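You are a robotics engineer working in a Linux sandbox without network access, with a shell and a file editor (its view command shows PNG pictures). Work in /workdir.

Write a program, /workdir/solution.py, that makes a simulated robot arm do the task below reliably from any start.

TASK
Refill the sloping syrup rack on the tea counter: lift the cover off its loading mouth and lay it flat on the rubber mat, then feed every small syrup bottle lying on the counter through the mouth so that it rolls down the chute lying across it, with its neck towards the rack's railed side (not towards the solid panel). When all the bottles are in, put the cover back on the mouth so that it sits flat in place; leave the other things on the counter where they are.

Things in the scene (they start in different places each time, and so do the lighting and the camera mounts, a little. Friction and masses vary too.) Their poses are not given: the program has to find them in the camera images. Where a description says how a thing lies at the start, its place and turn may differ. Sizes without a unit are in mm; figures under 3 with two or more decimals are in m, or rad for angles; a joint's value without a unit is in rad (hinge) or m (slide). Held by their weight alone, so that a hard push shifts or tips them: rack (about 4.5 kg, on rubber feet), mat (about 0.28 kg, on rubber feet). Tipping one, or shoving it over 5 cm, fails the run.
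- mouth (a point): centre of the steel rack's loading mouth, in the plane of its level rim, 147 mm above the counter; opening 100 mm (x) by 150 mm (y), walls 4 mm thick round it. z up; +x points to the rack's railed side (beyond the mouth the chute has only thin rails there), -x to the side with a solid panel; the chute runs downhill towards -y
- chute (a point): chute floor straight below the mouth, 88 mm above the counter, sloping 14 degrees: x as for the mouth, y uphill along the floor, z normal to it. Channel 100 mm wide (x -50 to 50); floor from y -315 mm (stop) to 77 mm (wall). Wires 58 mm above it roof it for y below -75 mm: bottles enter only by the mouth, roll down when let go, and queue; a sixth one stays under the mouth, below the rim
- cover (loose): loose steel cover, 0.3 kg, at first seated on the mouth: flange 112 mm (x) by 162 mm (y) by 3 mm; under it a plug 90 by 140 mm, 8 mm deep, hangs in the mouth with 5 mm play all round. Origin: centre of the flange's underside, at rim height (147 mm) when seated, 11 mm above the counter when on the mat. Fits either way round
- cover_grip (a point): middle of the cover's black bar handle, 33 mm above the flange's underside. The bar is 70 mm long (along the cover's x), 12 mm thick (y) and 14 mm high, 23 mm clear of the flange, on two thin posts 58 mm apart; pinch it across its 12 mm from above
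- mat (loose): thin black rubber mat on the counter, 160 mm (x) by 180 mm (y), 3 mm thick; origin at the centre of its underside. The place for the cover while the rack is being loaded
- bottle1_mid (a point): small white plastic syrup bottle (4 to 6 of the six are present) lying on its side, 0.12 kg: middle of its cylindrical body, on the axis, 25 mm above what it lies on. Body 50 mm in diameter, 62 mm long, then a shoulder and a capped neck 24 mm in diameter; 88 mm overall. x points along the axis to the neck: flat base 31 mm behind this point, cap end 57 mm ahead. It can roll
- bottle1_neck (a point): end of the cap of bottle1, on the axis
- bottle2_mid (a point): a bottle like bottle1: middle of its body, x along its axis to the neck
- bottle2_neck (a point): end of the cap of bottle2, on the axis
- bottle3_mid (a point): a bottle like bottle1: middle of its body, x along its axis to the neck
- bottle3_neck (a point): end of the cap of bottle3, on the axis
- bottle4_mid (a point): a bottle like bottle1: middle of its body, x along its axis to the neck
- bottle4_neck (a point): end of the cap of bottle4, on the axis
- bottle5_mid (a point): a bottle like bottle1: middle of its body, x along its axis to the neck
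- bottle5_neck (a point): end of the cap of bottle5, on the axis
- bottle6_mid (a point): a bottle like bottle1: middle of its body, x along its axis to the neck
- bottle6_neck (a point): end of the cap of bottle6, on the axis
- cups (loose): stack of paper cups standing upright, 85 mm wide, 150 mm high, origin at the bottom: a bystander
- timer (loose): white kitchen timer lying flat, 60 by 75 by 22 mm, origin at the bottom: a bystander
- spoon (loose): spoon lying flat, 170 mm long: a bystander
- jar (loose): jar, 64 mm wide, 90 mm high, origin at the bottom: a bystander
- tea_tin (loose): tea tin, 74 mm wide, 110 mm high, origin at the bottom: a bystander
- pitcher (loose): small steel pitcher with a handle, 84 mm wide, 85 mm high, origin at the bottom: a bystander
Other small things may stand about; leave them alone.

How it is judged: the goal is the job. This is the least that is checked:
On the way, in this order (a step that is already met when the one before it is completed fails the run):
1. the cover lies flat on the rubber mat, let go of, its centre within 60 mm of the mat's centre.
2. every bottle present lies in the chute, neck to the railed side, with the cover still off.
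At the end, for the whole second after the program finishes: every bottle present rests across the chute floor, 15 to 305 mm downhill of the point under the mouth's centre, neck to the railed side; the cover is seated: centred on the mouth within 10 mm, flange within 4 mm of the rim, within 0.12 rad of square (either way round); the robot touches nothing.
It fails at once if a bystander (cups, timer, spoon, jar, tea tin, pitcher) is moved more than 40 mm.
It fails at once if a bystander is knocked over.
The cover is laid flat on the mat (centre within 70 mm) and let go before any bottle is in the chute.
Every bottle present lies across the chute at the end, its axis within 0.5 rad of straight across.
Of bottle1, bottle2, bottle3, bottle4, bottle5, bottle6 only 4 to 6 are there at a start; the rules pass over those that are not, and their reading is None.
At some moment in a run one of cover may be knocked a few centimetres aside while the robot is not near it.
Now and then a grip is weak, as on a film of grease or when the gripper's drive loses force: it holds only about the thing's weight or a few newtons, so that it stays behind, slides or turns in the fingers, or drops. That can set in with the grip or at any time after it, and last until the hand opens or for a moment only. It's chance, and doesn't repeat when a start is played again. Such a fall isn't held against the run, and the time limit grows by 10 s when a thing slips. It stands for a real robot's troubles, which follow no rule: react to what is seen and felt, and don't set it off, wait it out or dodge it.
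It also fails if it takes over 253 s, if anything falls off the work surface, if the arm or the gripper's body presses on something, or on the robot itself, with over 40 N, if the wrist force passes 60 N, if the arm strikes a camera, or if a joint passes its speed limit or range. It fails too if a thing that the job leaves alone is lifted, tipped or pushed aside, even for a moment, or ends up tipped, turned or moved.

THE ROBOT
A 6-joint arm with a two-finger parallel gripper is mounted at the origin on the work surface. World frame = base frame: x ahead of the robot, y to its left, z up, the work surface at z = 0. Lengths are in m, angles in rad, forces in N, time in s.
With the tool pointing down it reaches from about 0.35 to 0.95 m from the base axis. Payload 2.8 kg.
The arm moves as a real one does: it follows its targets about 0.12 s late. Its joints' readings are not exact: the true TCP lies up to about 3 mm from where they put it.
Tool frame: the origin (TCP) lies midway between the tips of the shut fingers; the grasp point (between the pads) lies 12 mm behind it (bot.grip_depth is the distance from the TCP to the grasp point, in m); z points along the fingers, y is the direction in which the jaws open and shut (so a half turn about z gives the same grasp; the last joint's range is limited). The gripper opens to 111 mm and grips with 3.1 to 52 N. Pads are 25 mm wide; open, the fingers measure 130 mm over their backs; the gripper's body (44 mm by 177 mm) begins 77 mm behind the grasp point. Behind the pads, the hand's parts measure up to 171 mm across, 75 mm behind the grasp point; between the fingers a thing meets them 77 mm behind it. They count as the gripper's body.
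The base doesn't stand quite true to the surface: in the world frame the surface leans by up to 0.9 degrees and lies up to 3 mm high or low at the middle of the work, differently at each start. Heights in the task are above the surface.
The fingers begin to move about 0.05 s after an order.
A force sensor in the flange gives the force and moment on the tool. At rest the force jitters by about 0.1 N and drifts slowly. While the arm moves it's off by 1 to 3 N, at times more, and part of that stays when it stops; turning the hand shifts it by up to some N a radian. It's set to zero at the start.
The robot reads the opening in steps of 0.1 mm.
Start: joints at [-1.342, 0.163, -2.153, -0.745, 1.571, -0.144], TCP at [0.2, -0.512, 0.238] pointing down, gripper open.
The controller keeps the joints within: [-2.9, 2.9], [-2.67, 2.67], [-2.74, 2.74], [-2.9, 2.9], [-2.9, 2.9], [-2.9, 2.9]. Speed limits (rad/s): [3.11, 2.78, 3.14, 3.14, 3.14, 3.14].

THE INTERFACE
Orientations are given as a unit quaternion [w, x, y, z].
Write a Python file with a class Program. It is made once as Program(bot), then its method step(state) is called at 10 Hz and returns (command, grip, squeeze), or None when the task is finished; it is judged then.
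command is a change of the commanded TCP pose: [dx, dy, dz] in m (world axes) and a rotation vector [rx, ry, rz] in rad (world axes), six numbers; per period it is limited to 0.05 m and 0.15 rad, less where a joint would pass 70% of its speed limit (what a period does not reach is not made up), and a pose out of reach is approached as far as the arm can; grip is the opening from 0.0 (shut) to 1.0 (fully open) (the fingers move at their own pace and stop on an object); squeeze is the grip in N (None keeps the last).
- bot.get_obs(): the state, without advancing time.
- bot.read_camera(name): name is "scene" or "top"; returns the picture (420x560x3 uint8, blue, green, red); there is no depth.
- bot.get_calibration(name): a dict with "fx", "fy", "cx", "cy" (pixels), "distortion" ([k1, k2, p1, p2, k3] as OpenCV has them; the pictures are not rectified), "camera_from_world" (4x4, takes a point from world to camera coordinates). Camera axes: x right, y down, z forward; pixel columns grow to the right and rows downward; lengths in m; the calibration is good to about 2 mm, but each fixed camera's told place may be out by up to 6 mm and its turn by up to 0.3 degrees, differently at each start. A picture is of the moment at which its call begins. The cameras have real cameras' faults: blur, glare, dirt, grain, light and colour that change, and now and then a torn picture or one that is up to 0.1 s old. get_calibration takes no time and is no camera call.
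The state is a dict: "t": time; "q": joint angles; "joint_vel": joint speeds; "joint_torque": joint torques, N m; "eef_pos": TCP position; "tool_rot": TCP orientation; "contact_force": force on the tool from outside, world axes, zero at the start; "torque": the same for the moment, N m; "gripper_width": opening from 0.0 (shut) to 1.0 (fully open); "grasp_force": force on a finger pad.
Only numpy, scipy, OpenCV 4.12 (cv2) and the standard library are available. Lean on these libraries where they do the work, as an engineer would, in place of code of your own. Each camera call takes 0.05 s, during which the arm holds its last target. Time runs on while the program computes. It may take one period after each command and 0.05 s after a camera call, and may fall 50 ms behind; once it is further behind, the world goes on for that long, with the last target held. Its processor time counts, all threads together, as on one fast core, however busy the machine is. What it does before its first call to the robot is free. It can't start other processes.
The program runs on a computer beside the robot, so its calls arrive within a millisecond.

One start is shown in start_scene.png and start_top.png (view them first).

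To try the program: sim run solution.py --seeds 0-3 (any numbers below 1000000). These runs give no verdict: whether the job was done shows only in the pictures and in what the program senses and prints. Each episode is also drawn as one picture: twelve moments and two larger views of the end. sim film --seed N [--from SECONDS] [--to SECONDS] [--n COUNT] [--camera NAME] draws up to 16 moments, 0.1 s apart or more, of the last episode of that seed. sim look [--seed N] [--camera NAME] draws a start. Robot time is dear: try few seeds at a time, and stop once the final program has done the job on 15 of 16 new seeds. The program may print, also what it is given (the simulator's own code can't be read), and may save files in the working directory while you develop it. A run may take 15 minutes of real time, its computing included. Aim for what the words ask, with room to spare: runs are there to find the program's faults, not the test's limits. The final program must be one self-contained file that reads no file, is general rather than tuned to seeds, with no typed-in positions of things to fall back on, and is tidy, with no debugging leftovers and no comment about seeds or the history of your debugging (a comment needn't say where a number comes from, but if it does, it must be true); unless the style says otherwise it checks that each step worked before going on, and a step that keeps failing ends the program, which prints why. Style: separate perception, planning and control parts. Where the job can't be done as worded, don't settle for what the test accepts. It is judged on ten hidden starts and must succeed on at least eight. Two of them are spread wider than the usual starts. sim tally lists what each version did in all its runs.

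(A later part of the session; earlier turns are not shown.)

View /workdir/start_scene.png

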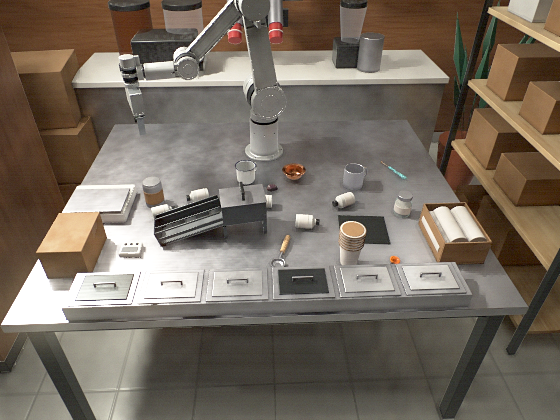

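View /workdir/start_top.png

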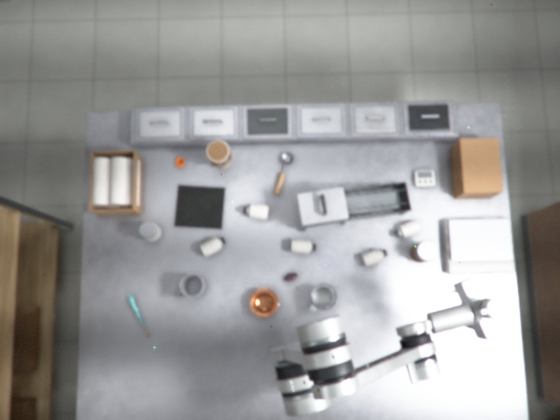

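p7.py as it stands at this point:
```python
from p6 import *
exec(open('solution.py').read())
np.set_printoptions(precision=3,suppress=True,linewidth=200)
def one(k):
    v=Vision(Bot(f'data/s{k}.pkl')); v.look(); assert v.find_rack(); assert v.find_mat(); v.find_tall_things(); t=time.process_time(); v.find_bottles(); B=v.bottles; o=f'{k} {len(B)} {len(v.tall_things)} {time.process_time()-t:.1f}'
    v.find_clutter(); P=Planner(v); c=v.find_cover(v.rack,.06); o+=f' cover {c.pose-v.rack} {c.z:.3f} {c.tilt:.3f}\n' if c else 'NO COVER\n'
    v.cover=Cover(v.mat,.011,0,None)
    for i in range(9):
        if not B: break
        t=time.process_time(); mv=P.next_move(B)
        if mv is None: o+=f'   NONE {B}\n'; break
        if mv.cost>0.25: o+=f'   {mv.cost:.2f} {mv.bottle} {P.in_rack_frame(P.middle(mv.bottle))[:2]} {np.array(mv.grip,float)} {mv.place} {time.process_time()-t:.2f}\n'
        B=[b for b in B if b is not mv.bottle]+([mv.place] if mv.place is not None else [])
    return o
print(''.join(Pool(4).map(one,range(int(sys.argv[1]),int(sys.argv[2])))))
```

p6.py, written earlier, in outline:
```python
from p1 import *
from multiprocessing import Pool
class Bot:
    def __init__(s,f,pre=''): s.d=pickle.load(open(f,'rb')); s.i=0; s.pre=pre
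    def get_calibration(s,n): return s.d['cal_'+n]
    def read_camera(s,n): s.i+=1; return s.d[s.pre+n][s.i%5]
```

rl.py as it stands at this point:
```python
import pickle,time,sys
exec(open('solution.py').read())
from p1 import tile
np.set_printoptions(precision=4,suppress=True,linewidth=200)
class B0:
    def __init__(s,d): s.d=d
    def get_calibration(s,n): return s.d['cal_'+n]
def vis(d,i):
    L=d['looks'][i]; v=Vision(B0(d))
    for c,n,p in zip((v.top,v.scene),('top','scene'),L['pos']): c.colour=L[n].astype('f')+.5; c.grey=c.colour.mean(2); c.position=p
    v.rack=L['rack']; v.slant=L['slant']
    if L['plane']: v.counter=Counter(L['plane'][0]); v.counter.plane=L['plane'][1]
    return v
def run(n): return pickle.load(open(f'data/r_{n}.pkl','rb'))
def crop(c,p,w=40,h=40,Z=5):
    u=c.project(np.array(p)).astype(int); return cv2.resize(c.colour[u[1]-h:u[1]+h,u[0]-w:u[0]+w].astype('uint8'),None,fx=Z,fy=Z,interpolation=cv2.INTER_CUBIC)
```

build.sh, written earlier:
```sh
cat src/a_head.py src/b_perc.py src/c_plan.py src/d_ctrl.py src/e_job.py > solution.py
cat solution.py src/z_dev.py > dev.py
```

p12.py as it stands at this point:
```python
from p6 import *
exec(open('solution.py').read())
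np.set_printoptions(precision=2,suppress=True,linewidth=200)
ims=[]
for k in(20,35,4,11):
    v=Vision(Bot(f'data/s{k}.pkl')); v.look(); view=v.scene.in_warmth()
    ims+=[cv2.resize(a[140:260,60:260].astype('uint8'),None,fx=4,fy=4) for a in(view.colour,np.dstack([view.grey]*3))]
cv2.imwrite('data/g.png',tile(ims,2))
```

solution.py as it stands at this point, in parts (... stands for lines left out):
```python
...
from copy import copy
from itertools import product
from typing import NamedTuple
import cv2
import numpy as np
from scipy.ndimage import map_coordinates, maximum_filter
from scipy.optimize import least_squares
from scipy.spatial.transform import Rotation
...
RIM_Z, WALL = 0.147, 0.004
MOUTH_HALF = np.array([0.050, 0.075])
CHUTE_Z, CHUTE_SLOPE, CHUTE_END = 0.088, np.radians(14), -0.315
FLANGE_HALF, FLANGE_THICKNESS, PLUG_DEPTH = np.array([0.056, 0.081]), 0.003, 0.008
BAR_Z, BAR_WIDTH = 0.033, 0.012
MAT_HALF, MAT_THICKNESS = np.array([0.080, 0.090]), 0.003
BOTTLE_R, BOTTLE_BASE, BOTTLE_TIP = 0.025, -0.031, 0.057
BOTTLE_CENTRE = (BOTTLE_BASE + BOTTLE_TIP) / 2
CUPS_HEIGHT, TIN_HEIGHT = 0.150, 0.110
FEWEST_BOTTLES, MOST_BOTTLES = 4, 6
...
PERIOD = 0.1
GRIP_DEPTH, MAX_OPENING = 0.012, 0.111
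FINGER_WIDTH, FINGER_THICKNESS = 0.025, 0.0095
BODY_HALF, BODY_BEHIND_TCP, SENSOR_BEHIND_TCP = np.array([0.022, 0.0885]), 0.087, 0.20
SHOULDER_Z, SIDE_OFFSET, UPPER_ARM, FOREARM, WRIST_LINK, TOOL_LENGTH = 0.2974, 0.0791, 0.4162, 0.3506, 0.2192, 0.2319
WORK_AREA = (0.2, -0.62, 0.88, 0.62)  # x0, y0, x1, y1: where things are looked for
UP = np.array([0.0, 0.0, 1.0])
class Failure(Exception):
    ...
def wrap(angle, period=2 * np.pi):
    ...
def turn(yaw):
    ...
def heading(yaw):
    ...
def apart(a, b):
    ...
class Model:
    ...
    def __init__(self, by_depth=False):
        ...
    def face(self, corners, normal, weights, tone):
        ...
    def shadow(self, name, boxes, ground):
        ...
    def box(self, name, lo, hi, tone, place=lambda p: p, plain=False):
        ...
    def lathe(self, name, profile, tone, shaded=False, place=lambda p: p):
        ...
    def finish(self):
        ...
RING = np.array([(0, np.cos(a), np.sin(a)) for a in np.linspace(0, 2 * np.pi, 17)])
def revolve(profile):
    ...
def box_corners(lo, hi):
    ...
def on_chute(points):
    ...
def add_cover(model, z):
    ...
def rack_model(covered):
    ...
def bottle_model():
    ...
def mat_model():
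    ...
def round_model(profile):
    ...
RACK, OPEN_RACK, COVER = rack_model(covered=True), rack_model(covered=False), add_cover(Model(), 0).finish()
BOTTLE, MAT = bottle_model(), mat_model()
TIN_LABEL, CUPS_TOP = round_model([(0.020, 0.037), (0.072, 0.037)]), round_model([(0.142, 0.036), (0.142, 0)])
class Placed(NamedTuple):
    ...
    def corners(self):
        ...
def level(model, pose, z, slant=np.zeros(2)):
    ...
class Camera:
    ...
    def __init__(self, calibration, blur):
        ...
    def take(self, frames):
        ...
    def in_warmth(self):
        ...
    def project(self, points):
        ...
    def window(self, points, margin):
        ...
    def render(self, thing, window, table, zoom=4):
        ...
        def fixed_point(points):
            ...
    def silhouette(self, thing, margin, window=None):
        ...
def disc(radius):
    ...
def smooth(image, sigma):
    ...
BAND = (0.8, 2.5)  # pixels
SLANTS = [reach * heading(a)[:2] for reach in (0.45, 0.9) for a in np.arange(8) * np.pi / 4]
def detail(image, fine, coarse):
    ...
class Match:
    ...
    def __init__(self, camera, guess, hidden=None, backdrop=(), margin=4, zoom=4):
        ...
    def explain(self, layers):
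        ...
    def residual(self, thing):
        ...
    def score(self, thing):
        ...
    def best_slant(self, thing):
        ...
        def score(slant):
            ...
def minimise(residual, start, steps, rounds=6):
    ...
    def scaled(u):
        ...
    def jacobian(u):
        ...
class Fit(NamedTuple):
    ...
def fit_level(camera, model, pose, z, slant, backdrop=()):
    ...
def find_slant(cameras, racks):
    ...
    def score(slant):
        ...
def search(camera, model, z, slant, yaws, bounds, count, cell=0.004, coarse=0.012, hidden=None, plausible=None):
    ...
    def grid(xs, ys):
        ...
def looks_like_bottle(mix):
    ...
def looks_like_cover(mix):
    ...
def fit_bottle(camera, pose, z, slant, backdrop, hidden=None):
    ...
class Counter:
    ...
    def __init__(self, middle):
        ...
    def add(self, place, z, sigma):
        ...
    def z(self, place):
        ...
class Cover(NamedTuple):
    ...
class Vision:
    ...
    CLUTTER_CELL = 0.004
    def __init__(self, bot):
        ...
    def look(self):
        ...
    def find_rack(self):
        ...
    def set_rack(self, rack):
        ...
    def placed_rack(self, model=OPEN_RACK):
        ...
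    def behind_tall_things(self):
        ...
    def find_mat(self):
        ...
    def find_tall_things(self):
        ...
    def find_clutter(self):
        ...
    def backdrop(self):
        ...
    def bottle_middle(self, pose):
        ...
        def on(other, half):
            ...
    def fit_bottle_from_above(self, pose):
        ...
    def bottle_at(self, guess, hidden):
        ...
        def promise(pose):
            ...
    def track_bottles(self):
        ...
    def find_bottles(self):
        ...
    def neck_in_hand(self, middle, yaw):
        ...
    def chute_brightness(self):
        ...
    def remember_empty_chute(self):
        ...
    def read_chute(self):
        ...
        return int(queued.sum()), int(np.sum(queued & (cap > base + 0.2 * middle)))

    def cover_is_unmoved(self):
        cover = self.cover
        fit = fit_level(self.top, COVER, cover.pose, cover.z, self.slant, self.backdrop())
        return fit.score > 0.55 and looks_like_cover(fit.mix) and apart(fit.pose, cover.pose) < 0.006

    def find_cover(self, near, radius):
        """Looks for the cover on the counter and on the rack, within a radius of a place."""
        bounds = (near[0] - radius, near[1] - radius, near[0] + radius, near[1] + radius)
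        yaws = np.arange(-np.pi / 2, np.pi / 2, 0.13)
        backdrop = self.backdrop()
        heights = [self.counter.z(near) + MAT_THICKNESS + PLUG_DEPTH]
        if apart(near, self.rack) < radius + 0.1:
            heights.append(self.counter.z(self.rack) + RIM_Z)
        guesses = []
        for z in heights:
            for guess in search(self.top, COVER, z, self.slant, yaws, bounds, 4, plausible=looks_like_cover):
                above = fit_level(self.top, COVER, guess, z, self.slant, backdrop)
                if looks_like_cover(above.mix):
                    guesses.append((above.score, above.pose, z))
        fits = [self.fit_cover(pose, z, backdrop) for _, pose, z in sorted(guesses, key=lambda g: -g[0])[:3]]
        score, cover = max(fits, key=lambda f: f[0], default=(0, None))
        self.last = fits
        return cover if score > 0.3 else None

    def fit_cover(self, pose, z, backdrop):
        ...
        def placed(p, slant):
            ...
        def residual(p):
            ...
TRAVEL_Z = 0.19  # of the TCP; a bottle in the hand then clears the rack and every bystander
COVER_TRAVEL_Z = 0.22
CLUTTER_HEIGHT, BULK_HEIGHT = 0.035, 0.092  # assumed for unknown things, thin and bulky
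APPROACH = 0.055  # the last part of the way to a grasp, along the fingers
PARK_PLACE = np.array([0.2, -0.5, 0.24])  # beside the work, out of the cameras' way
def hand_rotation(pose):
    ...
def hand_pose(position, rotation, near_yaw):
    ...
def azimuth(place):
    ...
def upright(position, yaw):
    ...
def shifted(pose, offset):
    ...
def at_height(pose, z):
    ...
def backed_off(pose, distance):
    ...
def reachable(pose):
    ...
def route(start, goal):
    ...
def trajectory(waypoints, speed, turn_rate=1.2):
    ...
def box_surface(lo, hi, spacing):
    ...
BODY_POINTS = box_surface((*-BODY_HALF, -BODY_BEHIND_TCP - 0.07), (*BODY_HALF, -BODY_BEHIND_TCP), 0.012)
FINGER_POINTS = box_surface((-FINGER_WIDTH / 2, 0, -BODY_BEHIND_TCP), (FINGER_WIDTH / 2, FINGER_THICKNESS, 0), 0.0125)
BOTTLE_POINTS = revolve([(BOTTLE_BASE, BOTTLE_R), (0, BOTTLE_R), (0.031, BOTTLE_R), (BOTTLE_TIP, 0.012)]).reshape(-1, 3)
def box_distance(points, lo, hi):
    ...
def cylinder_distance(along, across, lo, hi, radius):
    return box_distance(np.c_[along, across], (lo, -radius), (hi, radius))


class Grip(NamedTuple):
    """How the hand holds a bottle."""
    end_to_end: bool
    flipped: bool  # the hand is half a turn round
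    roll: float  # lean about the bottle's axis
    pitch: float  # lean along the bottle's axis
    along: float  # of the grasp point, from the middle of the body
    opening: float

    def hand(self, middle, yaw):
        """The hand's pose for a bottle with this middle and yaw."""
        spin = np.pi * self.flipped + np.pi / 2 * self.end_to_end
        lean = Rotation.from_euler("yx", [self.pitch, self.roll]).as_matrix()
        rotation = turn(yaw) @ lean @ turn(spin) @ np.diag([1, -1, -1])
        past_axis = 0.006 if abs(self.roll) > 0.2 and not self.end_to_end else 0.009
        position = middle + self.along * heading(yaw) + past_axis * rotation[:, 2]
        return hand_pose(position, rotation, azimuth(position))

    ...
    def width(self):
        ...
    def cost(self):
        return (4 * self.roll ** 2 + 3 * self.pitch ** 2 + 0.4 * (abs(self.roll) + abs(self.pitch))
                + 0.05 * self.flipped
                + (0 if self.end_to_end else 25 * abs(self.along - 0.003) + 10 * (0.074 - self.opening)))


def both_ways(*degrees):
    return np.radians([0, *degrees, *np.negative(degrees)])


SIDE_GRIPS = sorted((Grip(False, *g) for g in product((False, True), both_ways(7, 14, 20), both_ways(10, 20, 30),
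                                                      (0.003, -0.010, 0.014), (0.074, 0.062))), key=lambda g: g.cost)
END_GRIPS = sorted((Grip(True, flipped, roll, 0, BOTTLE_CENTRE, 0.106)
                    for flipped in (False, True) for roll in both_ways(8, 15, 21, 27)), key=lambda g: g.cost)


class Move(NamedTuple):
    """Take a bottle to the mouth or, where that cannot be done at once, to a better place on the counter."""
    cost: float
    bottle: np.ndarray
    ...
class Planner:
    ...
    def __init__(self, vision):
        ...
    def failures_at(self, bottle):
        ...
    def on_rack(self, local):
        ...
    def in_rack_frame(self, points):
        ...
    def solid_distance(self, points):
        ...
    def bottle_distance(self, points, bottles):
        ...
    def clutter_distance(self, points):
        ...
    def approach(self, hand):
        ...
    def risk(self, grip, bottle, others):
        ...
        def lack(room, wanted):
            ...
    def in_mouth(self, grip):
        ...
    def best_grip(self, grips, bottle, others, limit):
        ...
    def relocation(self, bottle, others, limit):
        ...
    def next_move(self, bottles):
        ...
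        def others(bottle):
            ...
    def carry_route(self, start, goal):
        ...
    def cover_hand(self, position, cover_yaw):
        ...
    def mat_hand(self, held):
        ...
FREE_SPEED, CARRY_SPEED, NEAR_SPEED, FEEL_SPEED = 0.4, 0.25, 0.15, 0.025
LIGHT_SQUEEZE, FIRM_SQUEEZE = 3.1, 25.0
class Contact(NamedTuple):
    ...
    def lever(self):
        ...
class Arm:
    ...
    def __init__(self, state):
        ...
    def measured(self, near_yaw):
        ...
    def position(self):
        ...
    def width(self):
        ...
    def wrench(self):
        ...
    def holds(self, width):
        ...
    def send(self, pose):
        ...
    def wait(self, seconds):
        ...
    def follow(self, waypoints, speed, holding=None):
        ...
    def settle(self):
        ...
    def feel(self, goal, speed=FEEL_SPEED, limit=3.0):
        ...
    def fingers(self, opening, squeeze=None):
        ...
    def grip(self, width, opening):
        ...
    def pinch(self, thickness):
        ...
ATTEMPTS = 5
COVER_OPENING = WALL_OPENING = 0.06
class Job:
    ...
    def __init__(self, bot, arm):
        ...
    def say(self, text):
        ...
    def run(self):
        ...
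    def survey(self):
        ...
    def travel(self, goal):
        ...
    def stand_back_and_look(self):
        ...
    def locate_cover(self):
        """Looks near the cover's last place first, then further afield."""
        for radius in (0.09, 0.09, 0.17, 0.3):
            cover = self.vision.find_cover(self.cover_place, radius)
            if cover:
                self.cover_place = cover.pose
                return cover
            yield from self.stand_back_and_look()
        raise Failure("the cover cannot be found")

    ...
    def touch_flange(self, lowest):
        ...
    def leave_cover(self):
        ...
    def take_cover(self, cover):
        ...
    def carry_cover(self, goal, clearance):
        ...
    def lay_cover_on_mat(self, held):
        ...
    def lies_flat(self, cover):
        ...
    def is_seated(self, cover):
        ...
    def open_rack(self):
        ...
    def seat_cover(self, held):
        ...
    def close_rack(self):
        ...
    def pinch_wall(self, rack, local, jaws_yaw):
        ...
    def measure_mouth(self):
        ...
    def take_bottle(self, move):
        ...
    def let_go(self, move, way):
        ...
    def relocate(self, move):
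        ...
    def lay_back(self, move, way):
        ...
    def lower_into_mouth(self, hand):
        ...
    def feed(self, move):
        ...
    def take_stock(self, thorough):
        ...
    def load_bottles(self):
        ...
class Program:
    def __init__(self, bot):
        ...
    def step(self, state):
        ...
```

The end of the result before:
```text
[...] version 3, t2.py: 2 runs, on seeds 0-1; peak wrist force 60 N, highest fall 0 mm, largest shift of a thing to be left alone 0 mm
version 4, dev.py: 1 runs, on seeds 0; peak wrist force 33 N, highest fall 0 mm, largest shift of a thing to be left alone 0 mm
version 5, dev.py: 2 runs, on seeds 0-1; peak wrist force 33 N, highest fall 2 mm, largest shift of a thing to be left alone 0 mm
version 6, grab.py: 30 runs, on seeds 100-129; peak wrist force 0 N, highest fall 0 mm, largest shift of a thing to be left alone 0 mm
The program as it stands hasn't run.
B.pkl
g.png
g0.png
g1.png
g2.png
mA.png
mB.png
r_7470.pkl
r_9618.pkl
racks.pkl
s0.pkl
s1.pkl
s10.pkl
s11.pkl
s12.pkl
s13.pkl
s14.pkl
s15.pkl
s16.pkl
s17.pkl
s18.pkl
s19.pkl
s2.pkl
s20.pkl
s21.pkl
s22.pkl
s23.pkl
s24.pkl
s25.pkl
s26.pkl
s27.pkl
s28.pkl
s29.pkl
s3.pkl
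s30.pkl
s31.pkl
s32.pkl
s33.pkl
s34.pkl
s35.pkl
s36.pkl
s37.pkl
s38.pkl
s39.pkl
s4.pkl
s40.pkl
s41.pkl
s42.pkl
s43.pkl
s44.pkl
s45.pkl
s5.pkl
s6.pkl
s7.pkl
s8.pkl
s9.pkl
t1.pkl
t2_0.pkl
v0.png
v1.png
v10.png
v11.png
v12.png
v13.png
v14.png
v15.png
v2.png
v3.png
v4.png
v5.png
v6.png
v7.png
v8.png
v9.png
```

```bash
cd /workdir && export OMP_NUM_THREADS=1 && sh build.sh && time python p7.py 0 46
```

```text
0 4 2 4.7 cover [0.    0.001 0.021] 0.147 0.034
   2.54 [ 0.542 -0.048  1.78 ] [-0.092 -0.049] [ 1.     0.    -0.262  0.     0.013  0.106] [ 0.462 -0.048  1.78 ] 3.57
1 6 2 6.3 cover [-0.001  0.    -0.019] 0.146 0.053
2 5 2 5.5 cover [-0.001 -0.     0.001] 0.145 0.059
   2.44 [0.421 0.09  0.693] [-0.103  0.102] [1.    0.    0.    0.    0.013 0.106] [0.393 0.118 0.093] 2.65
3 4 2 5.4 cover [ 0.     0.    -0.002] 0.146 0.035
4 4 2 4.6 cover [ 0.     0.    -0.013] 0.145 0.037
5 6 2 4.9 cover [0.001 0.001 0.008] 0.146 0.042
6 6 2 5.2 cover [0.004 0.001 0.068] 0.148 0.170
   0.47 [ 0.476 -0.437 -0.887] [-0.146 -0.453] [ 0.     0.    -0.122  0.175  0.003  0.074] None 0.44
   0.54 [ 0.469 -0.08   1.773] [-0.143 -0.096] [ 0.     0.    -0.244  0.     0.003  0.074] None 0.26
7 4 2 4.5 cover [-0.001  0.    -0.002] 0.147 0.012
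8 6 2 4.7 cover [ 0.    -0.     0.003] 0.145 0.025
   0.49 [ 0.445  0.059 -0.746] [-0.111  0.051] [ 0.     0.     0.    -0.175 -0.01   0.074] None 0.21
9 5 2 6.1 cover [-0.     0.001  0.018] 0.146 0.021
   0.54 [ 0.553 -0.071 -1.973] [-0.127 -0.102] [0.    0.    0.122 0.175 0.014 0.074] None 0.28
10 4 2 5.5 cover [ 0.002 -0.     0.021] 0.144 0.083
11 5 2 4.5 cover [-0.     0.    -0.002] 0.146 0.018
12 5 2 4.1 cover [ 0.001 -0.    -0.013] 0.145 0.038
13 4 2 6.3 cover [0.    0.    0.014] 0.145 0.025
14 5 2 4.7 cover [ 0.     0.001 -0.023] 0.146 0.037
15 5 2 5.1 cover [ 0.     0.    -0.003] 0.145 0.057
   0.28 [0.525 0.124 0.861] [-0.146  0.09 ] [ 0.     0.     0.    -0.175  0.003  0.074] None 0.07
16 5 2 4.8 cover [0.001 0.    0.001] 0.146 0.037
17 6 2 4.8 cover [-0.     0.     0.008] 0.146 0.021
   0.39 [ 0.458 -0.41  -1.678] [-0.141 -0.425] [ 0.     0.    -0.122 -0.175  0.003  0.062] None 0.20
18 5 2 5.2 cover [ 0.001 -0.     0.006] 0.143 0.057
   0.44 [0.417 0.068 1.282] [-0.108  0.124] [0.    0.    0.    0.175 0.014 0.074] None 0.73
   0.89 [ 0.357 -0.395 -0.441] [-0.227 -0.327] [ 0.     0.    -0.244  0.175  0.014  0.062] None 0.54
19 4 2 5.0 cover [ 0.    -0.001  0.02 ] 0.146 0.018
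   0.48 [ 0.393 -0.445 -1.512] [-0.285 -0.374] [ 0.     0.    -0.244  0.     0.003  0.062] None 0.18
20 4 1 4.7 cover [-0.    0.    0.01] 0.146 0.032
   0.62 [ 0.496 -0.42  -0.813] [-0.227 -0.389] [ 0.     0.    -0.244 -0.175  0.003  0.062] None 0.24
21 6 2 4.3 cover [-0.    -0.     0.004] 0.146 0.080
   0.89 [0.47  0.199 0.916] [-0.057  0.142] [ 0.     0.    -0.244  0.175  0.014  0.062] None 0.59
22 6 2 5.1 cover [0.    0.001 0.023] 0.146 0.024
23 6 2 5.3 cover [-0.003  0.    -0.021] 0.152 0.083
   0.34 [ 0.446 -0.449 -1.781] [-0.281 -0.305] [ 0.     0.    -0.244  0.     0.003  0.074] None 0.15
24 4 2 5.1 cover [0.001 0.    0.006] 0.145 0.081
   1.60 [ 0.551  0.013 -1.284] [-0.125 -0.039] [0.    0.    0.349 0.    0.003 0.062] None 1.31
25 6 2 5.2 cover [0.    0.    0.007] 0.146 0.040
26 4 2 4.9 cover [ 0.    -0.001  0.004] 0.146 0.041
   0.34 [ 0.546 -0.242  1.721] [-0.132 -0.133] [ 0.     0.    -0.244  0.     0.003  0.074] None 0.73
   0.83 [ 0.529 -0.019 -1.611] [-0.127  0.09 ] [ 0.     0.     0.    -0.349 -0.01   0.074] None 0.57
27 4 2 5.2 cover [0.001 0.001 0.021] 0.143 0.096
28 4 2 4.5 cover [ 0.    -0.     0.005] 0.146 0.025
   NONE [array([0.463, 0.062, 1.169])]
29 5 2 5.8 cover [-0.    -0.     0.015] 0.146 0.024
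30 4 2 4.9 cover [ 0.001  0.001 -0.003] 0.147 0.031
31 4 2 5.4 cover [ 0.001 -0.     0.007] 0.145 0.033
32 4 2 4.4 cover [-0.     0.    -0.007] 0.146 0.031
   0.89 [ 0.511 -0.062  2.185] [-0.125 -0.02 ] [ 0.     0.    -0.244  0.175  0.014  0.062] None 0.63
33 5 2 5.2 cover [0.001 0.001 0.01 ] 0.145 0.027
34 6 2 5.1 cover [ 0.001 -0.     0.006] 0.144 0.054
   0.44 [0.582 0.05  0.841] [0.014 0.147] [0.    0.    0.    0.175 0.014 0.074] None 0.18
35 5 1 5.6 cover [ 0.001  0.    -0.001] 0.144 0.057
   0.34 [ 0.563 -0.124  1.42 ] [-0.135 -0.053] [ 0.     0.    -0.244  0.     0.003  0.074] None 0.31
   0.49 [ 0.401 -0.43  -0.356] [-0.301 -0.356] [ 0.     0.    -0.244  0.     0.003  0.062] None 0.21
36 4 2 4.7 cover [ 0.     0.    -0.005] 0.145 0.029
37 6 2 4.5 cover [0.    0.001 0.005] 0.146 0.043
38 4 2 5.2 cover [-0.     0.    -0.014] 0.146 0.030
39 4 2 5.2 cover [0.    0.    0.013] 0.145 0.039
40 6 2 4.5 cover [-0.001  0.001 -0.018] 0.146 0.035
   0.34 [ 0.419 -0.383 -0.192] [-0.144 -0.338] [ 0.     0.    -0.244  0.     0.003  0.074] None 0.29
   0.34 [ 0.436 -0.156  1.271] [-0.136 -0.112] [ 0.     0.    -0.244  0.     0.003  0.074] None 0.12
41 5 2 4.2 cover [-0.     0.     0.004] 0.145 0.024
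   0.54 [ 0.38  -0.393 -1.07 ] [-0.274 -0.344] [ 0.     0.    -0.244  0.     0.003  0.074] None 0.16
42 6 2 5.0 cover [-0.    -0.     0.018] 0.147 0.013
43 5 2 4.5 cover [0.009 0.    0.006] 0.149 0.125
   0.59 [ 0.568 -0.082 -0.831] [-0.129 -0.116] [ 0.     0.     0.122 -0.175 -0.01   0.074] None 0.30
44 5 2 5.2 cover [0.    0.001 0.007] 0.146 0.031
   0.27 [ 0.37  -0.381  1.325] [-0.328 -0.45 ] [ 0.     0.    -0.122  0.175  0.003  0.074] None 0.05
45 4 2 4.9 cover [-0.    -0.     0.021] 0.146 0.016


real	2m20.245s
user	7m41.594s
sys	0m1.295s
```

```bash
cd /workdir && export OMP_NUM_THREADS=1 && cat > p12.py <<'E'
from p6 import *
exec(open('solution.py').read())
np.set_printoptions(precision=3,suppress=True,linewidth=200)
v=Vision(Bot('data/s28.pkl')); v.look(); v.find_rack(); v.find_mat(); v.find_tall_things(); v.find_bottles(); v.find_clutter(); P=Planner(v)
v.cover=Cover(v.mat,.011,0,None)
print(v.rack,v.mat,v.bottles,v.tall_things)
b=[b for b in v.bottles if apart(b,(.463,.062))<.01][0]
for g in END_GRIPS:
    hand=g.hand(P.middle(b),b[2]); ab,be,_=P.approach(hand); R=hand_rotation(hand)
    f=FINGER_POINTS+[0,g.opening/2,0]; path=np.array([hand,(hand+be)/2,be,shifted(be,.04*UP)])[:,None,:3]
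    fi=(np.r_[f,f*[1,-1,1]]@R.T+path).reshape(-1,3); bo=(BODY_POINTS@R.T+path).reshape(-1,3)
    print(g.flipped,round(g.roll,2),[reachable(p) for p in (ab,be,hand)],round(P.solid_distance(fi),4),round(P.solid_distance(bo),4),P.risk(g,b,[]))
# distribution of bottles relative to the rack
E
python p12.py
cat > p13.py <<'E'
from p6 import *
exec(open('solution.py').read())
def one(k):
    v=Vision(Bot(f'data/s{k}.pkl')); v.look(); v.find_rack(); v.find_mat(); v.find_tall_things(); v.find_bottles(); v.find_clutter()
    v.bot=None; v.seen=[]
    return v
pickle.dump(Pool(4).map(one,range(46)),open('data/V.pkl','wb'))
E
python p13.py
```

```text
[0.555 0.081 0.068] [ 0.617  0.32  -0.212] [array([0.4  , 0.313, 1.133]), array([0.409, 0.195, 0.618]), array([0.463, 0.062, 1.169]), array([ 0.475, -0.355,  1.788])] [array([0.765, 0.276, 0.044, 0.15 ]), array([ 0.363, -0.452,  0.044,  0.11 ])]
False 0.0 [np.True_, np.True_, np.True_] -0.0077 -0.0226 inf
True 0.0 [np.True_, np.True_, np.True_] -0.0077 -0.0226 inf
False 0.14 [np.True_, np.True_, np.True_] -0.0194 -0.0287 inf
False -0.14 [np.True_, np.True_, np.True_] -0.0025 -0.0127 inf
True 0.14 [np.True_, np.True_, np.True_] -0.0194 -0.0287 inf
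True -0.14 [np.True_, np.True_, np.True_] -0.0025 -0.0127 inf
False 0.26 [np.False_, np.False_, np.True_] -0.0294 -0.0372 inf
False -0.26 [np.True_, np.True_, np.True_] 0.0021 -0.0039 inf
True 0.26 [np.True_, np.True_, np.True_] -0.0294 -0.0372 inf
True -0.26 [np.True_, np.True_, np.True_] 0.0021 -0.0039 inf
False 0.37 [np.False_, np.False_, np.False_] -0.0371 -0.0378 inf
False -0.37 [np.True_, np.True_, np.True_] 0.0055 0.0007 inf
True 0.37 [np.True_, np.True_, np.True_] -0.0371 -0.0378 inf
True -0.37 [np.True_, np.True_, np.True_] 0.0055 0.0007 inf
False 0.47 [np.False_, np.False_, np.False_] -0.0416 -0.0417 inf
False -0.47 [np.False_, np.True_, np.False_] 0.0077 0.0074 inf
True 0.47 [np.True_, np.True_, np.True_] -0.0416 -0.0417 inf
True -0.47 [np.False_, np.True_, np.False_] 0.0077 0.0074 inf
```

```bash
cd /workdir && export OMP_NUM_THREADS=1 && python - <<'E'
import re
s=open('src/c_plan.py').read()
s=s.replace("""    opening: float

    def hand(""","""    opening: float
    skew: float = 0.0  # turn of the jaws away from square

    def hand(""")
s=s.replace("spin = np.pi * self.flipped + np.pi / 2 * self.end_to_end","spin = np.pi * self.flipped + np.pi / 2 * self.end_to_end + self.skew")
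s=s.replace("""                + 0.05 * self.flipped
""","""                + 0.05 * self.flipped + 4 * abs(self.skew)
""")
s=s.replace("""END_GRIPS = sorted((Grip(True, flipped, roll, 0, BOTTLE_CENTRE, 0.106)
                    for flipped in (False, True) for roll in both_ways(8, 15, 21, 27)), key=lambda g: g.cost)""",
"""END_GRIPS = sorted((Grip(True, False, roll, 0, BOTTLE_CENTRE, 0.108, skew)
                    for roll, skew in product(both_ways(8, 15, 21, 27), both_ways(6))), key=lambda g: g.cost)""")
open('src/c_plan.py','w').write(s)
E
sh build.sh
cat > p14.py <<'E'
from p6 import *
exec(open('solution.py').read())
np.set_printoptions(precision=3,suppress=True,linewidth=200)
V=pickle.load(open('data/V.pkl','rb'))
L=[]
for v in V:
    P=Planner(v)
    for b in v.bottles: L.append(np.r_[P.in_rack_frame(P.middle(b))[:2],wrap(b[2]-v.rack[2]),P.solid_distance(BOTTLE_POINTS@turn(b[2]).T+P.middle(b))])
L=np.array(L); print(L[np.argsort(L[:,3])][:14]); print(np.array([v.rack for v in V]).min(0),np.array([v.rack for v in V]).max(0))
def one(i):
    r=np.random.default_rng(i); v=V[i%46]; v.cover=Cover(v.mat,.011,0,None); P=Planner(v)
    while True:
        l=np.array([r.uniform(-.135,-.085),r.uniform(-.3,.12),0]); b=np.r_[P.on_rack(l)[:2],r.uniform(-np.pi,np.pi)]
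        if P.solid_distance(BOTTLE_POINTS@turn(b[2]).T+P.middle(b))>.006: break
    t=time.process_time(); m=P.next_move([b])
    return np.r_[l[:2],wrap(b[2]-v.rack[2]),b[0],m.cost if m else 99,m.grip.skew if m else 0,time.process_time()-t]
R=np.array(Pool(4).map(one,range(120)))
print((R[:,4]>50).mean(),(R[:,4]>2).mean(),R[:,6].max()); print(R[R[:,4]>2.9])
v=V[28];v.cover=Cover(v.mat,.011,0,None); print(Planner(v).next_move([v.bottles[2]]))
E
time python p14.py
```

```text
[[-0.118 -0.06  -0.347  0.005]
 [-0.092 -0.049  1.833  0.005]
 [-0.123 -0.074  0.407  0.012]
 [-0.129 -0.068 -0.238  0.016]
 [-0.227 -0.327 -0.573  0.021]
 [-0.093 -0.013  1.101  0.021]
 [-0.313 -0.295  1.08   0.024]
 [-0.103  0.102  0.719  0.025]
 [-0.112 -0.239  1.343  0.025]
 [-0.057  0.142  0.62   0.027]
 [-0.135 -0.088 -0.415  0.027]
 [-0.133  0.029  0.306  0.029]
 [-0.231 -0.498 -1.772  0.029]
 [-0.133 -0.296  0.798  0.029]]
[ 0.521 -0.122 -0.053] [0.707 0.142 0.296]
0.058333333333333334 0.325 4.734867685000001
[[-0.096  0.001  2.392  0.56   3.423  0.     2.321]
 [-0.092  0.059  1.699  0.501  4.894  0.     4.033]
 [-0.093 -0.148  1.233  0.573  6.164  0.     2.939]
 [-0.096 -0.046  1.022  0.487 99.     0.     2.886]
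 [-0.092  0.072  1.602  0.458 99.     0.     2.613]
 [-0.113 -0.061  2.36   0.471  3.233  0.     2.572]
 [-0.118 -0.107  2.72   0.581  7.419  0.     2.625]
 [-0.099 -0.009  2.813  0.477 99.     0.     1.535]
 [-0.096 -0.116  2.043  0.543  3.387 -0.105  3.718]
 [-0.106 -0.078  1.388  0.569  5.033  0.105  4.021]
 [-0.117 -0.051 -0.956  0.427 99.     0.     2.012]
 [-0.135 -0.069  2.91   0.476  4.215  0.     3.833]
 [-0.101 -0.103  2.185  0.478  3.237  0.     3.333]
 [-0.105  0.014  1.749  0.602  2.928  0.     4.655]
 [-0.106 -0.079  2.093  0.572  4.836  0.     4.158]
 [-0.093 -0.297 -1.789  0.601  4.574  0.     4.093]
 [-0.096 -0.069 -1.678  0.611  4.626  0.     4.735]
 [-0.113 -0.211  2.576  0.587  4.754  0.     3.527]
 [-0.106  0.023  1.379  0.581 99.     0.     2.98 ]
 [-0.123  0.031  1.421  0.399 99.     0.     1.836]
 [-0.108  0.053  1.577  0.494  3.818  0.     3.236]
 [-0.1   -0.045  0.952  0.538 99.     0.     3.033]
 [-0.087  0.007  1.982  0.617  3.263 -0.105  3.281]]
Move(cost=np.float64(5.730761014761566), bottle=array([0.463, 0.062, 1.169]), grip=Grip(end_to_end=True, flipped=False, roll=np.float64(-0.3665191429188092), pitch=0, along=0.013000000000000001, opening=0.108, skew=np.float64(0.10471975511965978)), place=array([0.407, 0.118, 0.569]))

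real	0m53.560s
user	2m38.331s
sys	0m0.569s
```

```bash
cd /workdir && export OMP_NUM_THREADS=1 && python - <<'E'
s=open('src/c_plan.py').read()
s=s.replace("""END_GRIPS = sorted((Grip(True, False, roll, 0, BOTTLE_CENTRE, 0.108, skew)
                    for roll, skew in product(both_ways(8, 15, 21, 27), both_ways(6))), key=lambda g: g.cost)""",
"""END_GRIPS = [Grip(True, flipped, roll, 0, BOTTLE_CENTRE, 0.108, skew)
             for flipped, roll, skew in product((False, True), both_ways(8, 15, 21, 27), both_ways(6))]""")
open('src/c_plan.py','w').write(s)
E
sh build.sh; time python p14.py | tail -n +16
```

```text
0.03333333333333333 0.325 5.497206000999999
[[-0.096  0.001  2.392  0.56   3.423  0.     2.494]
 [-0.092  0.059  1.699  0.501  4.894  0.     4.651]
 [-0.093 -0.148  1.233  0.573  6.164  0.     3.533]
 [-0.096 -0.046  1.022  0.487 99.     0.     2.925]
 [-0.113 -0.061  2.36   0.471  3.233  0.     2.815]
 [-0.118 -0.107  2.72   0.581  7.419  0.     2.744]
 [-0.099 -0.009  2.813  0.477 99.     0.     1.627]
 [-0.096 -0.116  2.043  0.543  3.387 -0.105  4.554]
 [-0.106 -0.078  1.388  0.569  4.664  0.     4.924]
 [-0.117 -0.051 -0.956  0.427 99.     0.     2.188]
 [-0.135 -0.069  2.91   0.476  4.215  0.     4.186]
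 [-0.101 -0.103  2.185  0.478  3.237  0.     3.915]
 [-0.106 -0.079  2.093  0.572  4.836  0.     4.444]
 [-0.093 -0.297 -1.789  0.601  4.574  0.     4.377]
 [-0.096 -0.069 -1.678  0.611  4.626  0.     4.947]
 [-0.113 -0.211  2.576  0.587  4.754  0.     3.93 ]
 [-0.123  0.031  1.421  0.399  4.447  0.     4.265]
 [-0.1   -0.045  0.952  0.538 99.     0.     3.221]
 [-0.087  0.007  1.982  0.617  3.263 -0.105  3.875]]
Move(cost=np.float64(5.730761014761566), bottle=array([0.463, 0.062, 1.169]), grip=Grip(end_to_end=True, flipped=False, roll=np.float64(-0.3665191429188092), pitch=0, along=0.013000000000000001, opening=0.108, skew=np.float64(0.10471975511965978)), place=array([0.407, 0.118, 0.569]))

real	1m0.987s
user	2m56.708s
sys	0m0.614s
```

```bash
cd /workdir && export OMP_NUM_THREADS=1 && cat > p15.py <<'E'
from p6 import *
exec(open('solution.py').read())
np.set_printoptions(precision=2,suppress=True,linewidth=200)
V=pickle.load(open('data/V.pkl','rb'))
def one(k):
    v=V[k]; v.bottles=[]; v.find_bottles()
    return [np.r_[k,op[0][1],op[0][2],op[0][3].score,op[0][4].score if op[0][4] else -1,list(op[0][3].mix.values())] for g,op in v.seen if op]
R=np.array(sum(Pool(4).map(one,range(46)),[]))
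print(BOTTLE.channels)
T=R[R[:,1]>.72]; F=R[R[:,1]<=.72]
print(len(T),(T[:,6]>-1).mean()); print(np.percentile(T,[0,1,5,50,95,99,100],axis=0)); print(T[np.argsort(T[:,1])][:12]); print(F[np.argsort(-F[:,1])][:25])
E
python p15.py
cat > p16.py <<'E'
from rl import *
for n in ('7470','9618'):
    d=run(n)
    print([ (round(e[0]),e[1],e[3][:90]) for e in d['ev'] if e[1]=='find_cover'][:3], d.keys(), len(d['looks']))
E
python p16.py
```

```text
['shadow', 'body', ('body', 0), ('body', 1), ('body', 2), ('body', 'half'), 'cap']
224 0.39285714285714285
[[ 0.    0.77  0.31 -0.48 -2.38  0.77 -1.   -0.44 -0.75 -0.67 -0.43  0.05 -0.16 -0.72]
 [ 0.    0.8   0.33 -0.47 -2.11  0.8  -1.   -0.39 -0.5  -0.53 -0.4   0.2  -0.08 -0.66]
 [ 2.    0.87  0.37 -0.43 -1.78  0.86 -1.   -0.36 -0.42 -0.43 -0.33  0.35 -0.05 -0.63]
 [22.    0.95  0.46 -0.11  0.14  0.93 -1.   -0.23 -0.16 -0.11  0.02  0.57  0.   -0.49]
 [43.    1.07  0.56  0.31  1.86  0.96  0.94 -0.11  0.06  0.28  0.43  0.75  0.06 -0.28]
 [45.    1.08  0.58  0.34  2.12  0.97  0.96 -0.08  0.13  0.42  0.49  0.81  0.09 -0.2 ]
 [45.    1.1   0.6   0.35  2.21  0.98  0.97 -0.06  0.36  0.48  0.62  1.48  0.28 -0.17]]
[[33.    0.77  0.56  0.18  1.98  0.77 -1.   -0.34 -0.24 -0.34  0.08  0.59  0.28 -0.5 ]
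 [33.    0.79  0.53  0.29 -1.77  0.79 -1.   -0.2  -0.13  0.27 -0.02  0.56  0.04 -0.35]
 [19.    0.8   0.39 -0.44 -1.51  0.8  -1.   -0.29 -0.1   0.2  -0.23  0.6  -0.16 -0.45]
 [ 1.    0.81  0.48  0.21  0.3   0.81 -1.   -0.28 -0.27  0.03 -0.06  0.52 -0.03 -0.63]
 [41.    0.84  0.38 -0.39 -1.07  0.84 -1.   -0.14 -0.15 -0.04 -0.18  0.53  0.05 -0.41]
 [36.    0.84  0.43 -0.4  -0.02  0.84 -1.   -0.24 -0.26 -0.19 -0.14  0.47 -0.02 -0.6 ]
 [40.    0.85  0.44 -0.02  0.27  0.85 -1.   -0.24 -0.01 -0.5   0.23  0.41 -0.04 -0.47]
 [21.    0.86  0.43 -0.08 -0.3   0.86 -1.   -0.26 -0.33 -0.05  0.22  0.47 -0.01 -0.63]
 [32.    0.86  0.4  -0.38  1.34  0.86 -1.   -0.23  0.04 -0.29  0.11  0.64  0.02 -0.29]
 [11.    0.86  0.46 -0.11  0.37  0.86 -1.   -0.11 -0.08 -0.29  0.06  0.41  0.04 -0.24]
 [12.    0.87  0.52 -0.31  1.4   0.87 -1.   -0.43 -0.51 -0.15 -0.06  0.44  0.04 -0.63]
 [21.    0.87  0.53 -0.18  1.64  0.87 -1.   -0.34 -0.24 -0.07 -0.33  0.54  0.06 -0.54]]
[[ 0.    0.71  0.74  0.14 -1.91  0.71 -1.   -4.77 -0.17  1.22  0.01  0.15 -0.17 -0.25]
 [10.    0.69  0.26 -0.61  1.87  0.65  0.69 -0.17  0.24 -0.65 -0.07  0.12  0.02 -0.23]
 [33.    0.68  0.28 -0.06 -3.09  0.68 -1.   -0.28 -0.51  0.2  -0.31  0.68  0.46 -0.22]
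 [45.    0.67  0.2  -0.51  1.87  0.67 -1.   -0.17  0.63 -0.18  0.48 -0.74  0.11 -0.24]
 [42.    0.67  0.34 -0.59  1.58  0.71  0.42 -0.14  0.24  0.16  0.19  0.13  0.09 -0.16]
 [45.    0.66  0.83  0.24  4.69  0.66 -1.   -0.4   0.14 -0.32  0.37 -0.5  -0.13 -0.51]
 [ 9.    0.65  0.37  0.02  3.15  0.65 -1.   -0.17 -0.03 -0.6   0.04 -0.02  0.01 -0.2 ]
 [ 7.    0.65  0.34 -0.58  1.55  0.65 -1.   -0.12  0.19  0.23  0.25  0.08  0.15 -0.15]
 [36.    0.65  0.36 -0.56  0.09  0.67  0.49 -0.35 -0.63  0.21 -0.2   0.7  -0.11 -0.11]
 [24.    0.65  0.72  0.27 -1.54  0.73  0.25 -1.98 -0.09  1.13  0.03  0.06 -0.1  -0.22]
 [45.    0.64  0.35 -0.58  1.62  0.65  0.52 -0.28 -0.1   0.3   0.26  0.27  0.06 -0.16]
 [42.    0.64  0.83  0.15  4.72  0.64 -1.   -0.17  0.91 -0.68  0.62 -1.04 -0.12 -0.34]
 [ 6.    0.64  0.34 -0.58  1.6   0.64 -1.   -0.28 -0.95  0.69 -0.3   1.29  0.06 -0.27]
 [ 3.    0.63  0.71  0.07  1.47  0.71  0.27 -1.72 -0.1   1.05 -0.04  0.05 -0.07 -0.11]
 [24.    0.63  0.46 -0.51 -2.93  0.63 -1.   -0.44 -0.4  -0.05 -0.33  0.03 -0.06 -0.53]
 [19.    0.63  0.36 -0.56  0.14  0.66  0.45 -0.38 -0.62  0.15 -0.14  0.7  -0.15 -0.21]
 [43.    0.62  0.34 -0.58  1.63  0.64  0.46 -0.35 -0.01  0.25  0.24  0.24  0.04 -0.17]
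 [18.    0.61  0.3  -0.01  1.39  0.61 -1.   -0.08 -0.06 -0.31  0.13 -0.16 -0.09 -0.51]
 [ 5.    0.61  0.35 -0.59  1.57  0.64  0.45 -0.14  0.12  0.12  0.14  0.09  0.06 -0.15]
 [37.    0.61  0.83  0.15  1.62  0.61 -1.   -0.56  0.52 -0.59 -0.97 -0.77 -0.07 -0.53]
 [15.    0.61  0.34 -0.58  1.55  0.62  0.53 -0.35 -0.62  0.54  0.12  0.77  0.02 -0.27]
 [19.    0.61  0.83  0.12  1.57  0.61 -1.   -0.16  0.74 -0.56 -0.53 -0.91 -0.02 -0.49]
 [30.    0.61  0.35 -0.58  1.56  0.64  0.46 -0.15  0.18  0.1   0.12  0.09  0.12 -0.23]
 [18.    0.61  0.25 -0.07 -1.03  0.61 -1.   -0.26 -0.36  0.06 -0.24  0.44 -0.33 -0.16]
 [16.    0.61  0.84  0.16  1.62  0.61 -1.   -0.38  0.63 -0.6  -0.85 -0.92 -0.07 -0.46]]
[(0, 'find_cover', 'Cover(pose=array([ 0.637 , -0.0036, -0.0303]), z=np.float64(0.14690395507863008), tilt=np.'), (34, 'find_cover', 'Cover(pose=array([ 0.5736,  0.3738, -0.3053]), z=np.float64(0.021495758646039836), tilt=np'), (121, 'find_cover', 'Cover(pose=array([ 0.5932,  0.3086, -0.3236]), z=np.float64(0.01977871396051086), tilt=np.')] dict_keys(['cal_top', 'cal_scene', 'looks', 'log', 'ev', 'racks']) 15
[(0, 'find_cover', 'Cover(pose=array([0.5252, 0.1263, 0.2719]), z=np.float64(0.14620094457928395), tilt=np.flo'), (34, 'find_cover', 'Cover(pose=array([ 0.5661,  0.378 , -0.0925]), z=np.float64(0.011920179527637296), tilt=np'), (102, 'find_cover', 'Cover(pose=array([ 0.5329,  0.3337, -0.0798]), z=np.float64(0.010388899840892526), tilt=np')] dict_keys(['cal_top', 'cal_scene', 'looks', 'log', 'ev', 'racks']) 9
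```

```bash
cd /workdir && export OMP_NUM_THREADS=1 && cat > p16.py <<'E'
from rl import *
from multiprocessing import Pool
def one(a):
    n,i=a; d=run(n); v0=vis(d,0); v=vis(d,i)
    v0.find_rack(); v0.find_mat(); v0.find_tall_things(); v.mat=v0.mat+(v.top.position-v0.top.position); v.tall_things=v0.tall_things
    o=f'{n} {i} t={d["looks"][i]["t"]:.0f} '
    for near,r in ((v.mat,.12),(v.rack,.09),(v.rack,.3)):
        c=v.find_cover(near,r); o+=' | '+' '.join(f'{s:.2f}' for s,_ in sorted(v.last,key=lambda f:-f[0]))
        if c:
            f=fit_level(v.top,COVER,c.pose,c.z,v.slant,v.backdrop()); o+=f' {c.pose.round(3)} {c.z:.3f} {c.tilt:.2f} lv {f.score:.2f}'
    return o
print('\n'.join(Pool(4).map(one,[('7470',i) for i in range(1,15)]+[('9618',i) for i in range(1,9)])))
E
python p16.py
```

```text
7470 1 t=0  | -0.19 -0.39 -1.00 | 0.55 0.29 -0.43 [ 0.637 -0.004 -0.032] 0.147 0.04 lv 0.57 | 0.55 0.30 -0.17 [ 0.637 -0.004 -0.032] 0.147 0.04 lv 0.57
7470 2 t=34  | 0.84 0.20 0.17 [ 0.574  0.374 -0.306] 0.021 0.03 lv 0.83 | 0.13 0.10 0.08 | 0.13 0.12 0.12
7470 3 t=52  | 0.80 0.16 0.08 [ 0.593  0.309 -0.324] 0.019 0.03 lv 0.81 | 0.13 0.10 0.08 | 0.75 0.13 0.13 [ 0.593  0.309 -0.321] 0.013 0.10 lv 0.81
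7470 4 t=69  | 0.79 0.18 0.08 [ 0.593  0.309 -0.323] 0.019 0.03 lv 0.81 | 0.11 0.10 0.10 | 0.79 0.14 0.12 [ 0.593  0.309 -0.323] 0.020 0.03 lv 0.81
7470 5 t=87  | 0.79 0.17 0.08 [ 0.593  0.309 -0.324] 0.019 0.03 lv 0.81 | 0.13 0.13 0.10 | 0.78 0.37 0.12 [ 0.593  0.309 -0.324] 0.019 0.03 lv 0.81
7470 6 t=102  | 0.80 0.16 0.08 [ 0.593  0.309 -0.323] 0.019 0.03 lv 0.81 | 0.15 0.14 0.12 | 0.80 0.37 0.12 [ 0.593  0.309 -0.321] 0.019 0.03 lv 0.81
7470 7 t=121  | 0.79 0.18 0.08 [ 0.593  0.309 -0.324] 0.019 0.03 lv 0.81 | 0.16 0.10 0.09 | 0.79 0.14 0.07 [ 0.593  0.309 -0.324] 0.020 0.03 lv 0.81
7470 8 t=139  | -0.38 -0.73 -1.03 | 0.74 0.40 -0.03 [ 0.631 -0.009 -0.02 ] 0.148 0.05 lv 0.85 | 0.74 0.40 -0.08 [ 0.631 -0.009 -0.021] 0.148 0.05 lv 0.85
7470 9 t=159  | 0.83 0.26 0.19 [ 0.577  0.375 -0.307] 0.022 0.03 lv 0.85 | 0.15 0.09 0.08 | 0.15 0.09 0.08
7470 10 t=176  | -0.33 -0.50 -0.65 | 0.76 0.40 0.16 [ 0.632 -0.01  -0.033] 0.148 0.05 lv 0.86 | 0.76 0.40 -0.08 [ 0.632 -0.01  -0.032] 0.148 0.06 lv 0.86
7470 11 t=195  | 0.81 0.26 0.21 [ 0.577  0.375 -0.306] 0.021 0.03 lv 0.84 | 0.17 0.09 0.08 | 0.14 0.09 0.08
7470 12 t=213  | -0.17 -0.33 -0.35 | 0.74 0.41 0.17 [ 0.631 -0.01  -0.03 ] 0.148 0.06 lv 0.87 | 0.74 0.40 -0.09 [ 0.631 -0.01  -0.031] 0.148 0.06 lv 0.87
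7470 13 t=231  | 0.78 0.26 0.21 [ 0.577  0.375 -0.308] 0.021 0.04 lv 0.83 | 0.16 0.09 0.08 | 0.16 0.09 0.08
7470 14 t=249  | -0.05 -0.10 -0.11 | 0.77 0.41 0.17 [ 0.632 -0.01  -0.033] 0.147 0.06 lv 0.86 | 0.76 0.40 -0.26 [ 0.632 -0.01  -0.032] 0.147 0.06 lv 0.86
9618 1 t=0  | -1.73 -2.24 -3.08 | 0.53 0.31 0.04 [0.525 0.126 0.27 ] 0.146 0.03 lv 0.59 | 0.53 0.31 0.15 [0.525 0.126 0.27 ] 0.146 0.03 lv 0.59
9618 2 t=34  | 0.80 0.25 0.24 [ 0.566  0.378 -0.092] 0.011 0.04 lv 0.89 | 0.07 -0.01 -0.16 | 0.81 0.25 0.23 [ 0.566  0.378 -0.092] 0.011 0.05 lv 0.89
9618 3 t=52  | 0.81 0.14 0.03 [ 0.533  0.334 -0.08 ] 0.011 0.04 lv 0.82 | 0.08 0.04 -0.01 | 0.81 0.16 0.13 [ 0.533  0.334 -0.08 ] 0.010 0.04 lv 0.82
9618 4 t=69  | 0.81 0.14 0.04 [ 0.533  0.334 -0.08 ] 0.011 0.04 lv 0.82 | 0.04 -0.00 -0.10 | 0.81 0.15 0.13 [ 0.533  0.334 -0.08 ] 0.011 0.04 lv 0.82
9618 5 t=86  | 0.81 0.14 0.00 [ 0.533  0.334 -0.081] 0.011 0.04 lv 0.82 | 0.07 0.04 0.03 | 0.81 0.15 0.13 [ 0.533  0.334 -0.083] 0.011 0.04 lv 0.82
9618 6 t=102  | 0.81 0.14 0.03 [ 0.533  0.334 -0.083] 0.011 0.04 lv 0.82 | 0.05 0.02 -0.00 | 0.81 0.15 0.13 [ 0.533  0.334 -0.08 ] 0.011 0.04 lv 0.82
9618 7 t=131  | 0.84 0.20 0.19 [ 0.568  0.376 -0.09 ] 0.011 0.02 lv 0.90 | 0.07 0.06 0.03 | 0.84 0.20 0.20 [ 0.568  0.375 -0.089] 0.011 0.02 lv 0.90
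9618 8 t=148  | -0.81 -0.88 -3.41 | 0.58 0.34 -0.14 [0.528 0.124 0.278] 0.146 0.04 lv 0.61 | 0.58 0.34 0.15 [0.528 0.124 0.278] 0.145 0.04 lv 0.61
```

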